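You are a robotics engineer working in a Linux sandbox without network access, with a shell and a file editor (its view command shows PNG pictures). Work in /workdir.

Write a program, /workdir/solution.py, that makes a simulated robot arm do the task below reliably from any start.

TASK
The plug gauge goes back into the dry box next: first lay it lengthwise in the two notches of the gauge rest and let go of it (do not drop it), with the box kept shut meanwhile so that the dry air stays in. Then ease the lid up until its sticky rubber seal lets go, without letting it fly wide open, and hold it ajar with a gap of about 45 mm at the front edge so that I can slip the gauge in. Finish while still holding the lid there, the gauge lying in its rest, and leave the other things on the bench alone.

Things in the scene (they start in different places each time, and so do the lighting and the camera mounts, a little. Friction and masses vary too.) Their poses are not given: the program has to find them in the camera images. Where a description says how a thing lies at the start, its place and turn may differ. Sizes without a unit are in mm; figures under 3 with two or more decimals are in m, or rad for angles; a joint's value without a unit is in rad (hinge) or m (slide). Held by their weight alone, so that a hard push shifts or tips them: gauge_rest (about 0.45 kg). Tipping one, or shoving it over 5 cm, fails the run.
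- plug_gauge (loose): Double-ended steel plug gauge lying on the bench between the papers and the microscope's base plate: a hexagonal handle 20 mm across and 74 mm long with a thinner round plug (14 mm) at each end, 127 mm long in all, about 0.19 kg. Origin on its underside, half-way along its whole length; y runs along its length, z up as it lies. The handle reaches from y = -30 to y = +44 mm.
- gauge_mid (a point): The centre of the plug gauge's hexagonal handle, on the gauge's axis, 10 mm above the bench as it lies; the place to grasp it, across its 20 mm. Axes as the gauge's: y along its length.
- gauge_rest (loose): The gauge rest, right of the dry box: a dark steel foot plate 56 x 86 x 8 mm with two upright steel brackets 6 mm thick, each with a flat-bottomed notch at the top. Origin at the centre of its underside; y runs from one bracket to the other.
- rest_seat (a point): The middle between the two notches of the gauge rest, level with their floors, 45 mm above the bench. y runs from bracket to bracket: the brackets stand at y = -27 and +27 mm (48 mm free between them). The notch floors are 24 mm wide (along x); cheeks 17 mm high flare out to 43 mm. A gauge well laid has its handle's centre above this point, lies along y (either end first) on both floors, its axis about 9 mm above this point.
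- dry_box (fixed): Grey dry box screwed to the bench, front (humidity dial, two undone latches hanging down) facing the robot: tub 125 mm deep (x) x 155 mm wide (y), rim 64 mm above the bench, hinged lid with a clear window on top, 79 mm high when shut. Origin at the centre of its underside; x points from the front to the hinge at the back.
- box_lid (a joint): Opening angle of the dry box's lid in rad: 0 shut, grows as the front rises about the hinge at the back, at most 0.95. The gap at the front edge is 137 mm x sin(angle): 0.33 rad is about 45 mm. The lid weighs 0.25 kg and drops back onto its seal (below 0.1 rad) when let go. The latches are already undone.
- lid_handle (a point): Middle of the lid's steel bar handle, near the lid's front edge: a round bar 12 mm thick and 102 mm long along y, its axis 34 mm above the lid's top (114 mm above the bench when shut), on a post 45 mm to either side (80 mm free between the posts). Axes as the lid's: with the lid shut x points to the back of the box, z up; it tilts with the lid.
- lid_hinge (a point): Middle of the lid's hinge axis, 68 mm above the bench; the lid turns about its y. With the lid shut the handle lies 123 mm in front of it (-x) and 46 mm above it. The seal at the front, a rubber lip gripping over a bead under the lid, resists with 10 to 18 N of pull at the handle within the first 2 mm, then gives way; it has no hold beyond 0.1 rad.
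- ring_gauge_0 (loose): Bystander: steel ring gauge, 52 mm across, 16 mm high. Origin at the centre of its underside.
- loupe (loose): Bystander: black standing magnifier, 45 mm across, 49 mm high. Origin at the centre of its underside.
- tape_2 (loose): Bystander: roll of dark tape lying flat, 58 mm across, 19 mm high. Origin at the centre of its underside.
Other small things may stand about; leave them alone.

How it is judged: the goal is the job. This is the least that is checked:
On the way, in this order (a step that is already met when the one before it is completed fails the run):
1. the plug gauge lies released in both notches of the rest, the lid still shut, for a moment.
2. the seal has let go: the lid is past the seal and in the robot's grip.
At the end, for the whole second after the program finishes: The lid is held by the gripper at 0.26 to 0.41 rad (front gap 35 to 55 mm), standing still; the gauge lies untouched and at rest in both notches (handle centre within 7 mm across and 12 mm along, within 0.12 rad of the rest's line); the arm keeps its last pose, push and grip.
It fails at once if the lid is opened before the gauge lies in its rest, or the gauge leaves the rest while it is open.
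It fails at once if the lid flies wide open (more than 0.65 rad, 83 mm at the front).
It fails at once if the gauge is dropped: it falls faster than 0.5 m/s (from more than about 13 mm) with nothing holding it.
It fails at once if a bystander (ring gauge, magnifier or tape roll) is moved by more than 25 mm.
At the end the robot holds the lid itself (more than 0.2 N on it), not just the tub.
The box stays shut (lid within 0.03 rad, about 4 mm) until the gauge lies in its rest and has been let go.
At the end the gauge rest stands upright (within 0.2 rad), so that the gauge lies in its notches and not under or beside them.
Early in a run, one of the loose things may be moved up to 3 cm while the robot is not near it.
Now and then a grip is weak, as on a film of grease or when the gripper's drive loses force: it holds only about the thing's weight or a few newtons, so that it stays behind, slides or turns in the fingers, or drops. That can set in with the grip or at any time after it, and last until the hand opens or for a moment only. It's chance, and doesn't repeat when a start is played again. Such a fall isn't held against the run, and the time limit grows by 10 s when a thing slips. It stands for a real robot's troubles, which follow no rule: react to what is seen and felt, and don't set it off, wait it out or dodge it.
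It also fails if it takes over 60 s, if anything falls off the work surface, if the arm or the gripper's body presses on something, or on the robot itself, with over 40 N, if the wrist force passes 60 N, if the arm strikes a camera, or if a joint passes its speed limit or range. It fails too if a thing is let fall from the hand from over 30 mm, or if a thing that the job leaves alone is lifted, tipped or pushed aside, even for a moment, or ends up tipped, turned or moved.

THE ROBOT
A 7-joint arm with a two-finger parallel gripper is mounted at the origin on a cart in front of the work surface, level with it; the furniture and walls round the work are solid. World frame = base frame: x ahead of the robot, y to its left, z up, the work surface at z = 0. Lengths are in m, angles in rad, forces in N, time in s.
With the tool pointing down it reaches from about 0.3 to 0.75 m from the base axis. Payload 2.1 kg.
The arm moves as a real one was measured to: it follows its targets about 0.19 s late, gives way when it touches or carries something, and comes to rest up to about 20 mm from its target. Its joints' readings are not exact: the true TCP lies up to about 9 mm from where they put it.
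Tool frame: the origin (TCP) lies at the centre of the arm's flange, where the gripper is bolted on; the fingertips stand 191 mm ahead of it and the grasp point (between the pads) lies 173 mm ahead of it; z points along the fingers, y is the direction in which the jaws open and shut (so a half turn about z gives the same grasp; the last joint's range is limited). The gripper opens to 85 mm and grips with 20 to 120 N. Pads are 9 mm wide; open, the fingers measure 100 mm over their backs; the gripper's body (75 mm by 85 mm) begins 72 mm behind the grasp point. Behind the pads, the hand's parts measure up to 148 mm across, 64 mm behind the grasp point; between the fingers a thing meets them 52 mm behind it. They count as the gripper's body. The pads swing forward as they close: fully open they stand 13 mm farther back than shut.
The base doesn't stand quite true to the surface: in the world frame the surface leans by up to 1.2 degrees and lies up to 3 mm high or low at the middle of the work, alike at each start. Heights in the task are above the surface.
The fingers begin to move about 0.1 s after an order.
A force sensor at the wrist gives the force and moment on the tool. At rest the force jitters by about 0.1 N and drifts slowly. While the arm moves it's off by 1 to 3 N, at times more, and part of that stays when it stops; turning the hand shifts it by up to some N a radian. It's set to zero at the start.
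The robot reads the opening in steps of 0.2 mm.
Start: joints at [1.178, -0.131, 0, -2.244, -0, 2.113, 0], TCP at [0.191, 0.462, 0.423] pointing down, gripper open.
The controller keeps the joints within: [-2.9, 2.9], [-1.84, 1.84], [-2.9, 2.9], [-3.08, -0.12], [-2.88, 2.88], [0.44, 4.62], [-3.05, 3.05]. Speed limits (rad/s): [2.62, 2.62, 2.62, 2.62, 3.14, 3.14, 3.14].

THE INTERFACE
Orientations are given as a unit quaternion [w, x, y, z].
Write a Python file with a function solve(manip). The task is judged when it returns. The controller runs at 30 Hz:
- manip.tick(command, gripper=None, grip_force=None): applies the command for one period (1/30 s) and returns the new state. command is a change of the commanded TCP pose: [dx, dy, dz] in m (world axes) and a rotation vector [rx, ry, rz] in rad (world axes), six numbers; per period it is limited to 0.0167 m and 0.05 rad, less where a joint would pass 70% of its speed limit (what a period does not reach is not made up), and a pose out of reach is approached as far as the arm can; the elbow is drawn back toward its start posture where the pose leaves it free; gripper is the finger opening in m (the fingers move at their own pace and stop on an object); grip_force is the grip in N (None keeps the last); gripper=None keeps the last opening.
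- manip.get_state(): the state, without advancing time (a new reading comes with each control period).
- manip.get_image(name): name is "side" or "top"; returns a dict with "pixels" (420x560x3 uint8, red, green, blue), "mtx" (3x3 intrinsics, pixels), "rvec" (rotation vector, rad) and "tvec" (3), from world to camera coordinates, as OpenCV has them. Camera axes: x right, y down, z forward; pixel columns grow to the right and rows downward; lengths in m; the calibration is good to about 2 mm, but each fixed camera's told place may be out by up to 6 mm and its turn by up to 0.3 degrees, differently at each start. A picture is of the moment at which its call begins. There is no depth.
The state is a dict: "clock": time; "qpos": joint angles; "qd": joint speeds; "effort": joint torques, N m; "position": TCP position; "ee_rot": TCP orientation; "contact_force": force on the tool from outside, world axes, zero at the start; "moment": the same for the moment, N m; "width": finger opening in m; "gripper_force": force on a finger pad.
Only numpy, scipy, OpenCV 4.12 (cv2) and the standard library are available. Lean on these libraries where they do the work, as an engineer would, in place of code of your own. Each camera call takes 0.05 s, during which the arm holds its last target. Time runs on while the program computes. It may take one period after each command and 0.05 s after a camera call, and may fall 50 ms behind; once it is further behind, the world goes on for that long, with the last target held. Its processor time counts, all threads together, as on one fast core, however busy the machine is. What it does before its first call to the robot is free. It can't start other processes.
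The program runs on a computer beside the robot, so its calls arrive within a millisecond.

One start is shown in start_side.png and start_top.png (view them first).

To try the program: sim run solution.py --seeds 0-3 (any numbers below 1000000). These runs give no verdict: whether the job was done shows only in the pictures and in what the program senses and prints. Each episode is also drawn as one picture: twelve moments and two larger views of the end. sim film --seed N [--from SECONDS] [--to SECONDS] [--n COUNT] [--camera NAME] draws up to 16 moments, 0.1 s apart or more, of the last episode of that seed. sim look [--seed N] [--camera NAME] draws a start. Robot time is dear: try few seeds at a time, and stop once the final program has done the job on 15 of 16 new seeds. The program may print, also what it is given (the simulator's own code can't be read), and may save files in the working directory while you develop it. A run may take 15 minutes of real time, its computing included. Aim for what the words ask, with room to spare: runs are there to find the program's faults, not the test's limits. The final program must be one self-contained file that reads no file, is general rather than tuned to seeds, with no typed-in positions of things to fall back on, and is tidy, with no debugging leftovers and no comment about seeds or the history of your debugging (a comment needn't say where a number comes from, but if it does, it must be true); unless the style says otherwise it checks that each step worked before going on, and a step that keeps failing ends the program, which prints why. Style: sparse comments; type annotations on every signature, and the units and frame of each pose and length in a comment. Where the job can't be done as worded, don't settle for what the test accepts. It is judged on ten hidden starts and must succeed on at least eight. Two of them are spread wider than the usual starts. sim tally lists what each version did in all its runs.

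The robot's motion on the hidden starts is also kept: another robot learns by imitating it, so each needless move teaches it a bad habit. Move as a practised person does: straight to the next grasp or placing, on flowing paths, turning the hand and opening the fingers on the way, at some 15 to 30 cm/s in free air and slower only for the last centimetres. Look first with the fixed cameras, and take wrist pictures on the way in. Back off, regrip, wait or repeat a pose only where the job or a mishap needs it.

View /workdir/start_side.png

View /workdir/start_top.png

```bash
cd /workdir; ls -la; sim --help; sim run --help; sim look --help; sim film --help; nproc; python3 -c "import sys; print(sys.version)"; pip list 2>/dev/null
```

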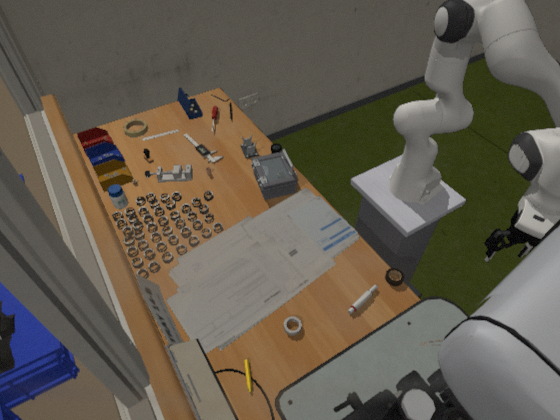

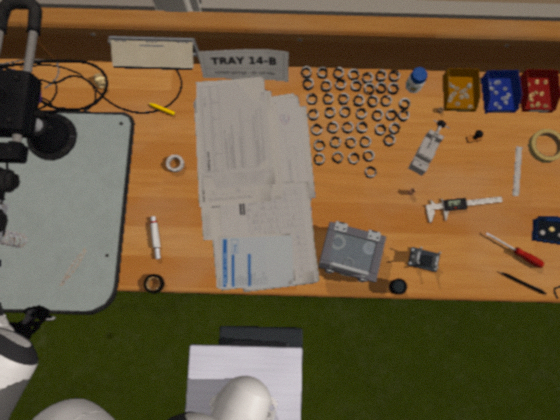

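```text
total 764
drwxr-xr-x  3 agent agent   4096 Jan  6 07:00 .
drwxr-xr-x 23 root  root    4096 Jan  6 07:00 ..
drwxr-xr-x  2 agent agent   4096 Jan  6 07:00 pics
-rw-r--r--  1 agent agent 377815 Jan  1  1970 start_side.png
-rw-r--r--  1 agent agent 387054 Jan  1  1970 start_top.png
usage: sim [-h] {run,look,film,tally} ...

positional arguments:
  {run,look,film,tally}

options:
  -h, --help            show this help message and exit
usage: sim run [-h] [--seeds SEEDS] [--film] program

positional arguments:
  program

options:
  -h, --help     show this help message and exit
  --seeds SEEDS
  --film
usage: sim look [-h] [--seed SEED] [--camera CAMERA]

options:
  -h, --help       show this help message and exit
  --seed SEED
  --camera CAMERA
usage: sim film [-h] [--seed SEED] [--from START] [--to STOP] [--n N]
                [--camera CAMERA]

options:
  -h, --help       show this help message and exit
  --seed SEED
  --from START
  --to STOP
  --n N
  --camera CAMERA
4
3.13.15 (main, Aug  5 2026, 12:25:43) [GCC 15.3.0]
```

```bash
cd /workdir; sim look --seed 1; sim look --seed 1 --camera top; ls -la pics; python3 -c "import cv2,scipy,numpy;print(cv2.__version__,scipy.__version__,numpy.__version__)"; python3 -c "import matplotlib"; python3 -c "import mujoco"
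mkdir -p dev data
cat > dev/cap.py <<'E'
import numpy as np, pickle, time, os
def solve(manip):
    s=manip.get_state()
    d={'state':s}
    for n in('top','side'):
        d[n]=[manip.get_image(n) for _ in range(3)]
    print(s)
    for n in('top','side'):
        i=d[n][0]; print(n,i['mtx'],i['rvec'],i['tvec'], i.keys())
    k=len([f for f in os.listdir('/workdir/data') if f.startswith('cap')])
    pickle.dump(d,open('/workdir/data/cap_%d.pkl'%time.time_ns(),'wb'))
E
time sim run dev/cap.py --seeds 0-1; ls data pics
```

```text
picture: /workdir/pics/look_1.png
picture: /workdir/pics/look_2.png
total 764
drwxr-xr-x 2 agent agent   4096 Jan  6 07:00 .
drwxr-xr-x 3 agent agent   4096 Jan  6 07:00 ..
-rw-r--r-- 1 agent agent 380969 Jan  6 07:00 look_1.png
-rw-r--r-- 1 agent agent 388959 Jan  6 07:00 look_2.png
4.12.0 1.16.1 2.3.5
seed 0: ran (1.6 s)
  peaks (forces smoothed over 0.04 s; joint_speed as a share of its limit): {'wrist_N': 0.03, 'joint_speed': 0.0}
  printed:
    {'clock': 0.0, 'qpos': array([ 1.17796938e+00, -1.28385369e-01,  5.36182668e-05, -2.24485018e+00,
           -4.22431601e-08,  2.11258819e+00,  5.77056100e-05]), 'qd': array([-8.74970763e-04, -4.61228645e-04, -6.52988065e-04,  9.44329493e-05,
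            3.78675823e-04,  1.68824186e-03, -1.63547562e-04]), 'effort': array([-2.78655500e-01, -2.69926776e+01, -4.23855394e-01,  2.34839409e+01,
            6.76758415e-01,  2.49595499e+00, -1.50838664e-02]), 'position': array([0.19137544, 0.46192516, 0.42082306]), 'ee_rot': array([ 0.00107972,  0.83150482,  0.55551415, -0.00160974]), 'contact_force': array([0., 0., 0.]), 'moment': array([-0.00192328, -0.00124405, -0.00289292]), 'gripper_force': 0.0, 'width': 0.085466}
    top [[467.2804857    0.         291.99533981]
     [  0.         467.2804857  205.49043295]
     [  0.           0.           1.        ]] [ 2.13135143 -2.12661261  0.18008815] [-0.09339464  0.54937816  1.31366295] dict_keys(['pixels', 'mtx', 'rvec', 'tvec'])
    side [[396.53552998   0.         276.23962203]
     [  0.         396.53552998 211.04130185]
     [  0.           0.           1.        ]] [ 0.7033051   2.67079493 -1.0431944 ] [ 0.51279513 -0.04554449  1.49521142] dict_keys(['pixels', 'mtx', 'rvec', 'tvec'])
seed 1: ran (1.6 s)
  peaks (forces smoothed over 0.04 s; joint_speed as a share of its limit): {'wrist_N': 0.03, 'joint_speed': 0.0}
  printed:
    {'clock': 0.0, 'qpos': array([ 1.17800640e+00, -1.28351440e-01,  1.98762343e-06, -2.24488703e+00,
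            1.04160523e-05,  2.11268612e+00, -1.54713244e-05]), 'qd': array([-7.47917824e-04, -1.38559671e-04,  1.00466429e-03,  8.46071905e-04,
            4.87738922e-04,  1.02873791e-03,  8.53723041e-05]), 'effort': array([-2.77981430e-01, -2.69876619e+01, -4.21444157e-01,  2.34899116e+01,
            6.81226350e-01,  2.49788138e+00, -1.51623990e-02]), 'position': array([0.19138391, 0.46192684, 0.42079777]), 'ee_rot': array([ 0.00106564,  0.83148996,  0.55553645, -0.00160282]), 'contact_force': array([0., 0., 0.]), 'moment': array([ 0.00285476, -0.00653157,  0.00193243]), 'gripper_force': 0.0, 'width': 0.085466}
    top [[467.2804857    0.         291.99533981]
     [  0.         467.2804857  205.49043295]
     [  0.           0.           1.        ]] [ 2.1229681  -2.16428387  0.15827974] [-0.09939312  0.5182262   1.32183323] dict_keys(['pixels', 'mtx', 'rvec', 'tvec'])
    side [[396.53552998   0.         276.23962203]
     [  0.         396.53552998 211.04130185]
     [  0.           0.           1.        ]] [ 0.7168601   2.66842976 -1.03100693] [ 0.51329418 -0.05360173  1.52484326] dict_keys(['pixels', 'mtx', 'rvec', 'tvec'])
2 run
data:
cap_1799218869553932783.pkl
cap_1799218871431713818.pkl

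pics:
look_1.png
look_2.png
Traceback (most recent call last):
  File "<string>", line 1, in <module>
    import matplotlib
ModuleNotFoundError: No module named 'matplotlib'

real	0m17.272s
user	0m0.064s
sys	0m0.016s
```

```bash
cd /workdir; sed -i '/print/d' dev/cap.py; sim run dev/cap.py --seeds 2-11 >/dev/null; ls data
cat > dev/v.py <<'E'
import numpy as np,cv2,pickle,glob
def caps(): return [pickle.load(open(f,'rb')) for f in sorted(glob.glob('/workdir/data/cap_*.pkl'))]
def ortho(im,x0,x1,y0,y1,z,res):
    xs=np.arange(x1,x0,-res); ys=np.arange(y1,y0,-res)
    X,Y=np.meshgrid(xs,ys,indexing='ij')
    P=np.stack([X,Y,np.full_like(X,z)],-1).reshape(-1,3)
    R=cv2.Rodrigues(np.array(im['rvec'],float))[0]; c=P@R.T+np.ravel(im['tvec']); u=c@im['mtx'].T; u=(u[:,:2]/u[:,2:]).reshape(*X.shape,2).astype(np.float32)
    return cv2.remap(im['pixels'],u[...,0],u[...,1],cv2.INTER_CUBIC)
def save(n,a): cv2.imwrite('/workdir/pics/'+n+'.png',a[...,::-1])
E
cat > dev/a.py <<'E'
from v import *
C=caps()
for d in C:
  for n in('top','side'):
    im=d[n][0];R=cv2.Rodrigues(im['rvec'])[0];print(n,np.round(-R.T@im['tvec'],3),np.round(R[2],3),end=' ')
  print(np.std(d['top'][0]['pixels'].astype(float)-d['top'][1]['pixels']))
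t=[ortho(d['top'][0],.25,.7,-.55,.5,0,.002) for d in C]
save('a',np.vstack([np.hstack(t[i:i+3]) for i in range(0,12,3)]))
t=[ortho(d['side'][0],.25,.7,-.55,.5,0,.002) for d in C]
save('b',np.vstack([np.hstack(t[i:i+3]) for i in range(0,12,3)]))
E
cd dev; python3 a.py
```

View /workdir/pics/a.png

View /workdir/pics/b.png

```text
cap_1799218869553932783.pkl
cap_1799218871431713818.pkl
top [ 0.315 -0.109  1.384] [ 0.148 -0.    -0.989] side [0.984 0.661 1.089] [-0.341 -0.58  -0.739] 3.846582873498764
top [ 0.315 -0.098  1.388] [ 0.172  0.004 -0.985] side [0.966 0.656 1.066] [-0.337 -0.589 -0.735] 3.7906571853929485
Traceback (most recent call last):
  File "/workdir/dev/a.py", line 8, in <module>
    save('a',np.vstack([np.hstack(t[i:i+3]) for i in range(0,12,3)]))
                        ~~~~~~~~~^^^^^^^^^^
ValueError: need at least one array to concatenate
```

```text
The path /workdir/pics/a.png does not exist. Please provide a valid path.
```

```text
The path /workdir/pics/b.png does not exist. Please provide a valid path.
```

```bash
cd /workdir; cat dev/cap.py; sim run dev/cap.py --seeds 2-11; ls data
```

```text
import numpy as np, pickle, time, os
def solve(manip):
    s=manip.get_state()
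    d={'state':s}
    for n in('top','side'):
        d[n]=[manip.get_image(n) for _ in range(3)]
    for n in('top','side'):
    k=len([f for f in os.listdir('/workdir/data') if f.startswith('cap')])
    pickle.dump(d,open('/workdir/data/cap_%d.pkl'%time.time_ns(),'wb'))
seed 2: stopped at 0.00 s: the program stopped with an error, or used up its computing time (0.0 s)
  peaks (forces smoothed over 0.04 s; joint_speed as a share of its limit): {'wrist_N': 0.0, 'joint_speed': 0.0}
  printed:
    Traceback (most recent call last):
      File "/workdir/dev/cap.py", line 8
        k=len([f for f in os.listdir('/workdir/data') if f.startswith('cap')])
        ^
    IndentationError: expected an indented block after 'for' statement on line 7
seed 3: stopped at 0.00 s: the program stopped with an error, or used up its computing time (0.0 s)
  peaks (forces smoothed over 0.04 s; joint_speed as a share of its limit): {'wrist_N': 0.0, 'joint_speed': 0.0}
  printed:
    Traceback (most recent call last):
      File "/workdir/dev/cap.py", line 8
        k=len([f for f in os.listdir('/workdir/data') if f.startswith('cap')])
        ^
    IndentationError: expected an indented block after 'for' statement on line 7
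seed 4: stopped at 0.00 s: the program stopped with an error, or used up its computing time (0.0 s)
  peaks (forces smoothed over 0.04 s; joint_speed as a share of its limit): {'wrist_N': 0.0, 'joint_speed': 0.0}
  printed:
    Traceback (most recent call last):
      File "/workdir/dev/cap.py", line 8
        k=len([f for f in os.listdir('/workdir/data') if f.startswith('cap')])
        ^
    IndentationError: expected an indented block after 'for' statement on line 7
seed 5: stopped at 0.00 s: the program stopped with an error, or used up its computing time (0.0 s)
  peaks (forces smoothed over 0.04 s; joint_speed as a share of its limit): {'wrist_N': 0.0, 'joint_speed': 0.0}
  printed:
    Traceback (most recent call last):
      File "/workdir/dev/cap.py", line 8
        k=len([f for f in os.listdir('/workdir/data') if f.startswith('cap')])
        ^
    IndentationError: expected an indented block after 'for' statement on line 7
seed 6: stopped at 0.00 s: the program stopped with an error, or used up its computing time (0.0 s)
  peaks (forces smoothed over 0.04 s; joint_speed as a share of its limit): {'wrist_N': 0.0, 'joint_speed': 0.0}
  printed:
    Traceback (most recent call last):
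      File "/workdir/dev/cap.py", line 8
        k=len([f for f in os.listdir('/workdir/data') if f.startswith('cap')])
        ^
    IndentationError: expected an indented block after 'for' statement on line 7
seed 7: stopped at 0.00 s: the program stopped with an error, or used up its computing time (0.0 s)
  peaks (forces smoothed over 0.04 s; joint_speed as a share of its limit): {'wrist_N': 0.0, 'joint_speed': 0.0}
  printed:
    Traceback (most recent call last):
      File "/workdir/dev/cap.py", line 8
        k=len([f for f in os.listdir('/workdir/data') if f.startswith('cap')])
        ^
    IndentationError: expected an indented block after 'for' statement on line 7
seed 8: stopped at 0.00 s: the program stopped with an error, or used up its computing time (0.0 s)
  peaks (forces smoothed over 0.04 s; joint_speed as a share of its limit): {'wrist_N': 0.0, 'joint_speed': 0.0}
  printed:
    Traceback (most recent call last):
      File "/workdir/dev/cap.py", line 8
        k=len([f for f in os.listdir('/workdir/data') if f.startswith('cap')])
        ^
    IndentationError: expected an indented block after 'for' statement on line 7
seed 9: stopped at 0.00 s: the program stopped with an error, or used up its computing time (0.0 s)
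  peaks (forces smoothed over 0.04 s; joint_speed as a share of its limit): {'wrist_N': 0.0, 'joint_speed': 0.0}
  printed:
    Traceback (most recent call last):
      File "/workdir/dev/cap.py", line 8
        k=len([f for f in os.listdir('/workdir/data') if f.startswith('cap')])
        ^
    IndentationError: expected an indented block after 'for' statement on line 7
seed 10: stopped at 0.00 s: the program stopped with an error, or used up its computing time (0.0 s)
  peaks (forces smoothed over 0.04 s; joint_speed as a share of its limit): {'wrist_N': 0.0, 'joint_speed': 0.0}
  printed:
    Traceback (most recent call last):
      File "/workdir/dev/cap.py", line 8
        k=len([f for f in os.listdir('/workdir/data') if f.startswith('cap')])
        ^
    IndentationError: expected an indented block after 'for' statement on line 7
seed 11: stopped at 0.00 s: the program stopped with an error, or used up its computing time (0.0 s)
  peaks (forces smoothed over 0.04 s; joint_speed as a share of its limit): {'wrist_N': 0.0, 'joint_speed': 0.0}
  printed:
    Traceback (most recent call last):
      File "/workdir/dev/cap.py", line 8
        k=len([f for f in os.listdir('/workdir/data') if f.startswith('cap')])
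        ^
    IndentationError: expected an indented block after 'for' statement on line 7
10 run
cap_1799218869553932783.pkl
cap_1799218871431713818.pkl
```

```bash
cd /workdir; cat > dev/cap.py <<'E'
import pickle, time
def solve(manip):
    d={'state':manip.get_state()}
    for n in('top','side'):
        d[n]=[manip.get_image(n) for _ in range(3)]
    pickle.dump(d,open('/workdir/data/cap_%d.pkl'%time.time_ns(),'wb'))
E
python3 -m py_compile dev/cap.py && sim run dev/cap.py --seeds 2-11 | grep seed; cd dev; python3 a.py
```

View /workdir/pics/a.png

View /workdir/pics/b.png

```text
seed 2: ran (1.6 s)
seed 3: ran (1.6 s)
seed 4: ran (1.6 s)
seed 5: ran (1.6 s)
seed 6: ran (1.6 s)
seed 7: ran (1.6 s)
seed 8: ran (1.6 s)
seed 9: ran (1.6 s)
seed 10: ran (1.6 s)
seed 11: ran (1.6 s)
top [ 0.315 -0.109  1.384] [ 0.148 -0.    -0.989] side [0.984 0.661 1.089] [-0.341 -0.58  -0.739] 3.846582873498764
top [ 0.315 -0.098  1.388] [ 0.172  0.004 -0.985] side [0.966 0.656 1.066] [-0.337 -0.589 -0.735] 3.7906571853929485
top [ 0.301 -0.117  1.413] [ 0.168  0.009 -0.986] side [0.989 0.656 1.084] [-0.336 -0.571 -0.749] 3.8495893899527553
top [ 0.317 -0.117  1.407] [ 0.155  0.009 -0.988] side [0.966 0.654 1.081] [-0.327 -0.57  -0.754] 3.831008691494538
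top [ 0.292 -0.111  1.411] [ 0.179  0.002 -0.984] side [0.995 0.651 1.075] [-0.356 -0.563 -0.746] 3.862240273063118
top [ 0.317 -0.111  1.38 ] [ 0.174 -0.003 -0.985] side [0.973 0.662 1.09 ] [-0.324 -0.592 -0.738] 3.787902363184103
top [ 0.3   -0.129  1.411] [ 0.164  0.011 -0.986] side [0.969 0.651 1.09 ] [-0.334 -0.56  -0.758] 3.898388975501908
top [ 0.316 -0.1    1.38 ] [ 0.156 -0.021 -0.988] side [0.968 0.637 1.06 ] [-0.34 -0.58 -0.74] 3.93154576104024
top [ 0.291 -0.104  1.402] [ 0.183 -0.008 -0.983] side [0.995 0.664 1.083] [-0.334 -0.58  -0.743] 3.82536494329473
top [ 0.289 -0.116  1.408] [ 0.183  0.02  -0.983] side [0.985 0.637 1.072] [-0.336 -0.563 -0.755] 3.8443337853655404
top [ 0.304 -0.114  1.414] [ 0.165 -0.008 -0.986] side [0.981 0.677 1.066] [-0.348 -0.586 -0.732] 3.7083730458939868
top [ 0.292 -0.112  1.382] [ 0.189  0.007 -0.982] side [0.972 0.654 1.071] [-0.337 -0.578 -0.743] 3.835419582056706
```

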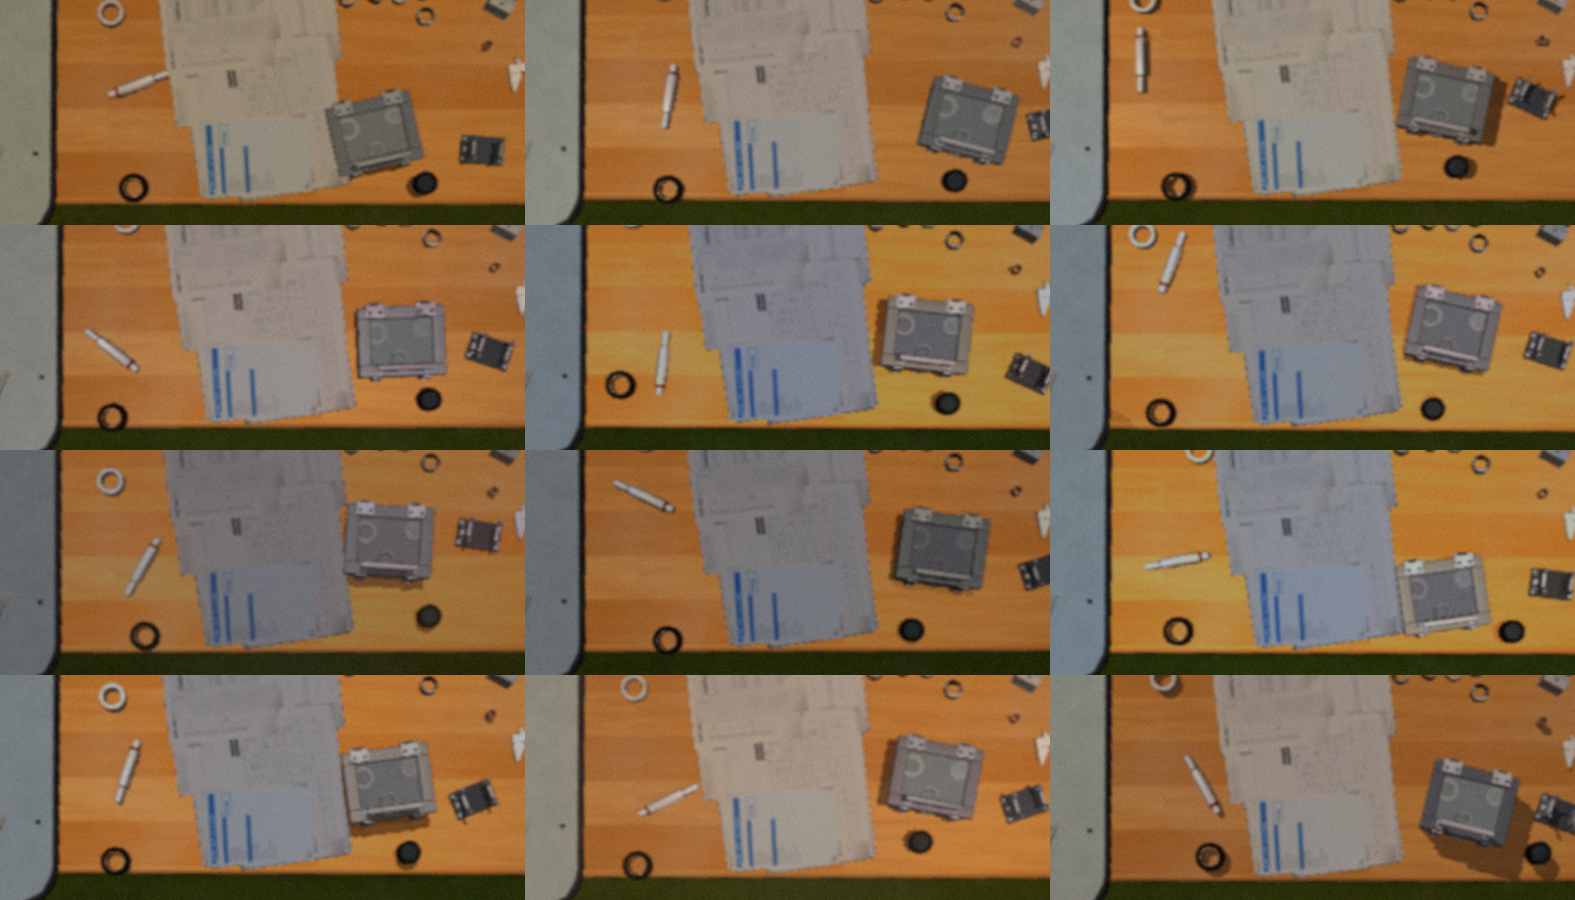

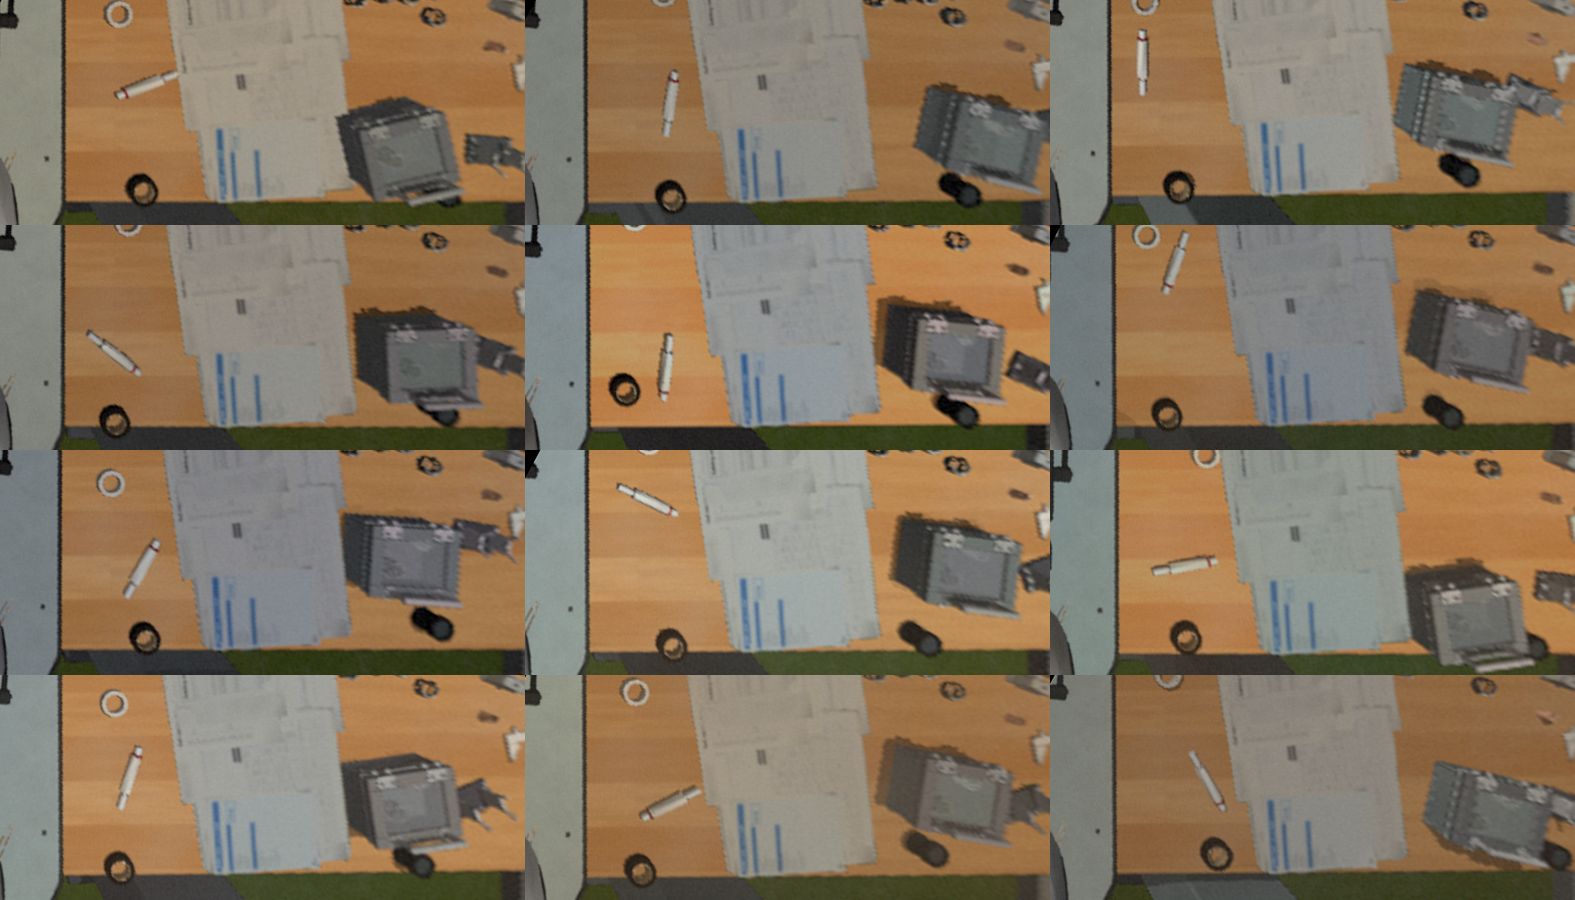

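```bash
cd /workdir/dev; cat >> v.py <<'E'
def avg(l):
    d=dict(l[0]); d['pixels']=np.mean([i['pixels'] for i in l],0).round().astype(np.uint8); return d
E
cat > a.py <<'E'
from v import *
C=caps()
t=[ortho(avg(C[i]['top']),.33,.6,-.62,-.1,0.04,.0007) for i in (0,2,3,4,7,8,9,11)]
save('a',np.vstack([np.hstack(t[i:i+2]) for i in range(0,8,2)]))
g=[(.53,.225),(.51,.21),(.58,.315),(.45,.28),(.425,.225),(.625,.255),(.465,.215),(.605,.26)]
t=[ortho(avg(C[i][n]),x-.09,x+.09,y-.09,y+.09,0.01,.0005) for n in ('top','side') for i,(x,y) in enumerate(g)]
save('b',np.vstack([np.hstack(t[i:i+4]) for i in range(0,16,4)]))
E
python3 a.py
```

View /workdir/pics/a.png

View /workdir/pics/b.png

```text
Traceback (most recent call last):
  File "/workdir/dev/a.py", line 7, in <module>
    save('b',np.vstack([np.hstack(t[i:i+4]) for i in range(0,16,4)]))
                        ~~~~~~~~~^^^^^^^^^^
ValueError: all the input array dimensions except for the concatenation axis must match exactly, but along dimension 0, the array at index 0 has size 360 and the array at index 3 has size 361
```

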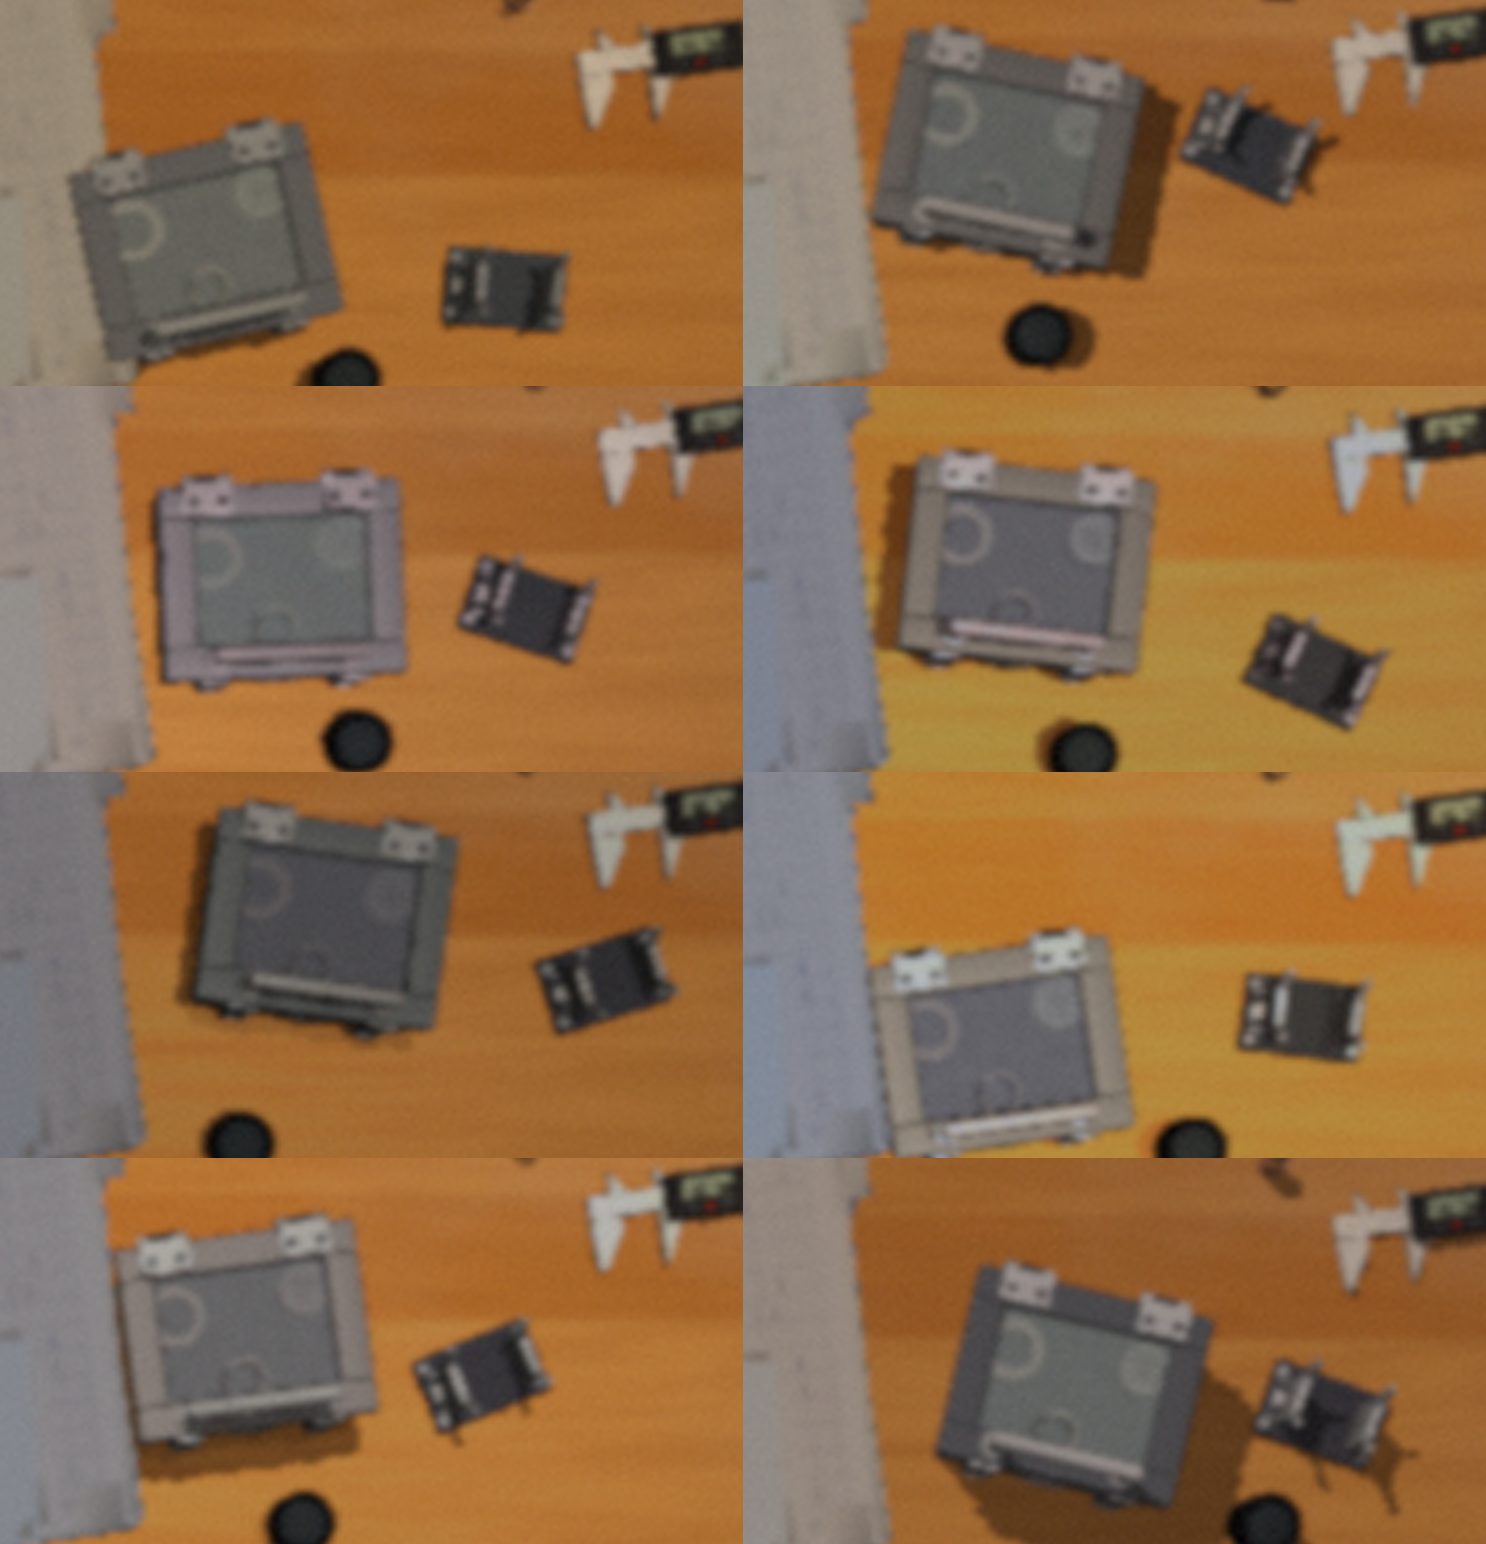

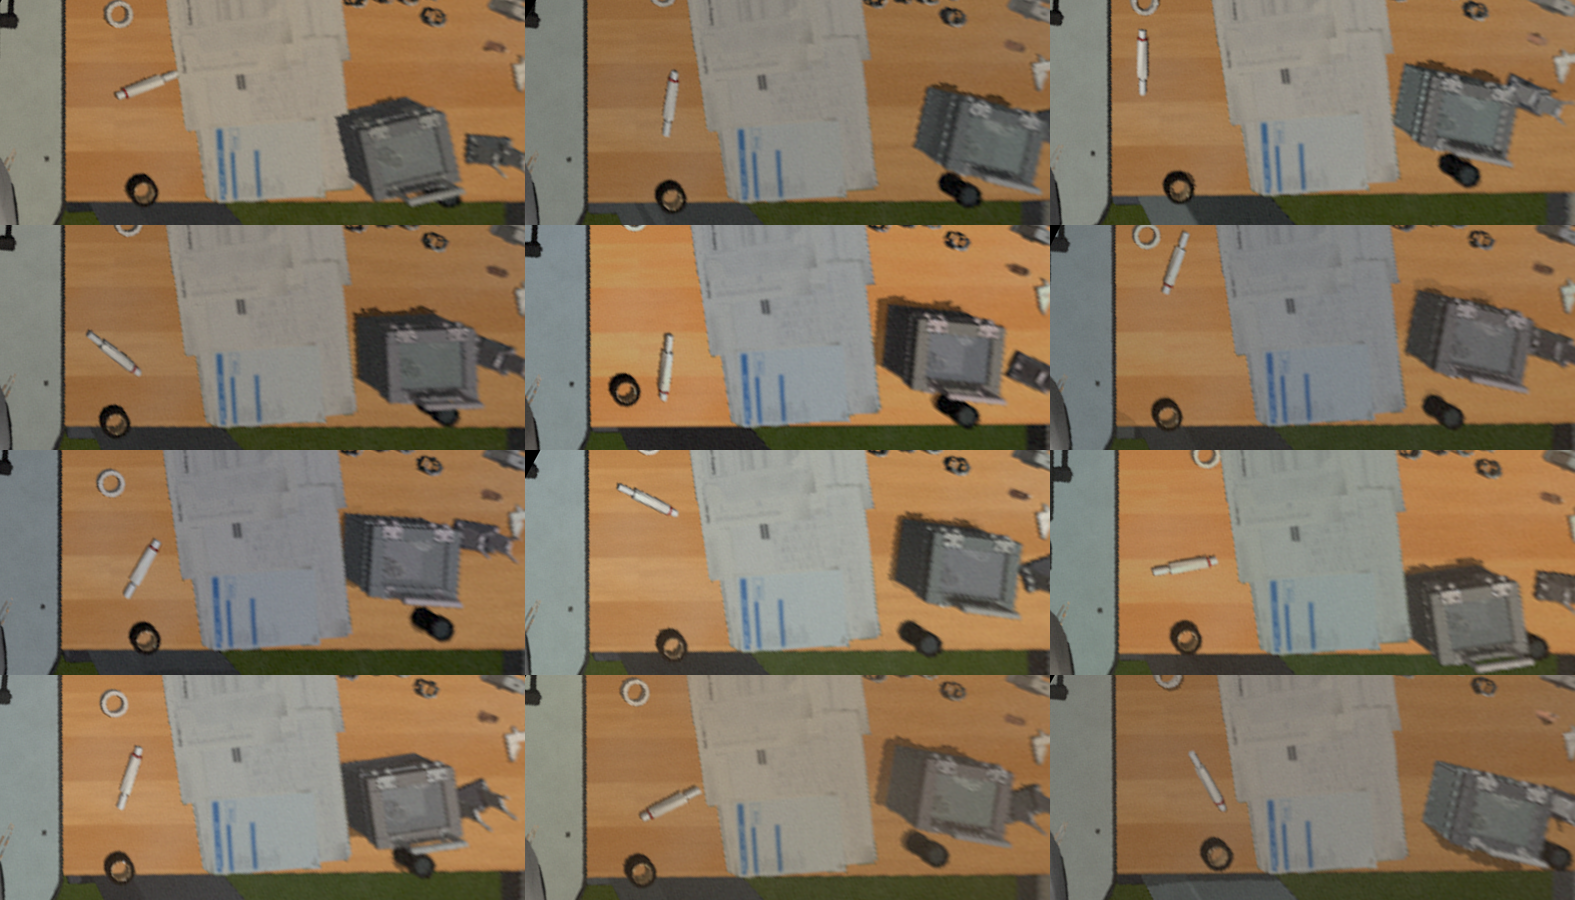

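```bash
cd /workdir/dev; sed -i 's/xs=np.arange(x1,x0,-res); ys=np.arange(y1,y0,-res)/xs=x1-res*np.arange(round((x1-x0)\/res)); ys=y1-res*np.arange(round((y1-y0)\/res))/' v.py; python3 a.py
cat > b.py <<'E'
from v import *
C=caps()
t=[cv2.resize(avg(C[i]['side'])['pixels'][115:215,215:315],None,fx=4,fy=4,interpolation=cv2.INTER_CUBIC) for i in range(12)]
a=np.vstack([np.hstack(t[i:i+4]) for i in range(0,12,4)])
save('c',np.clip(a*1.5,0,255).astype(np.uint8))
E
python3 b.py
```

View /workdir/pics/b.png

View /workdir/pics/c.png

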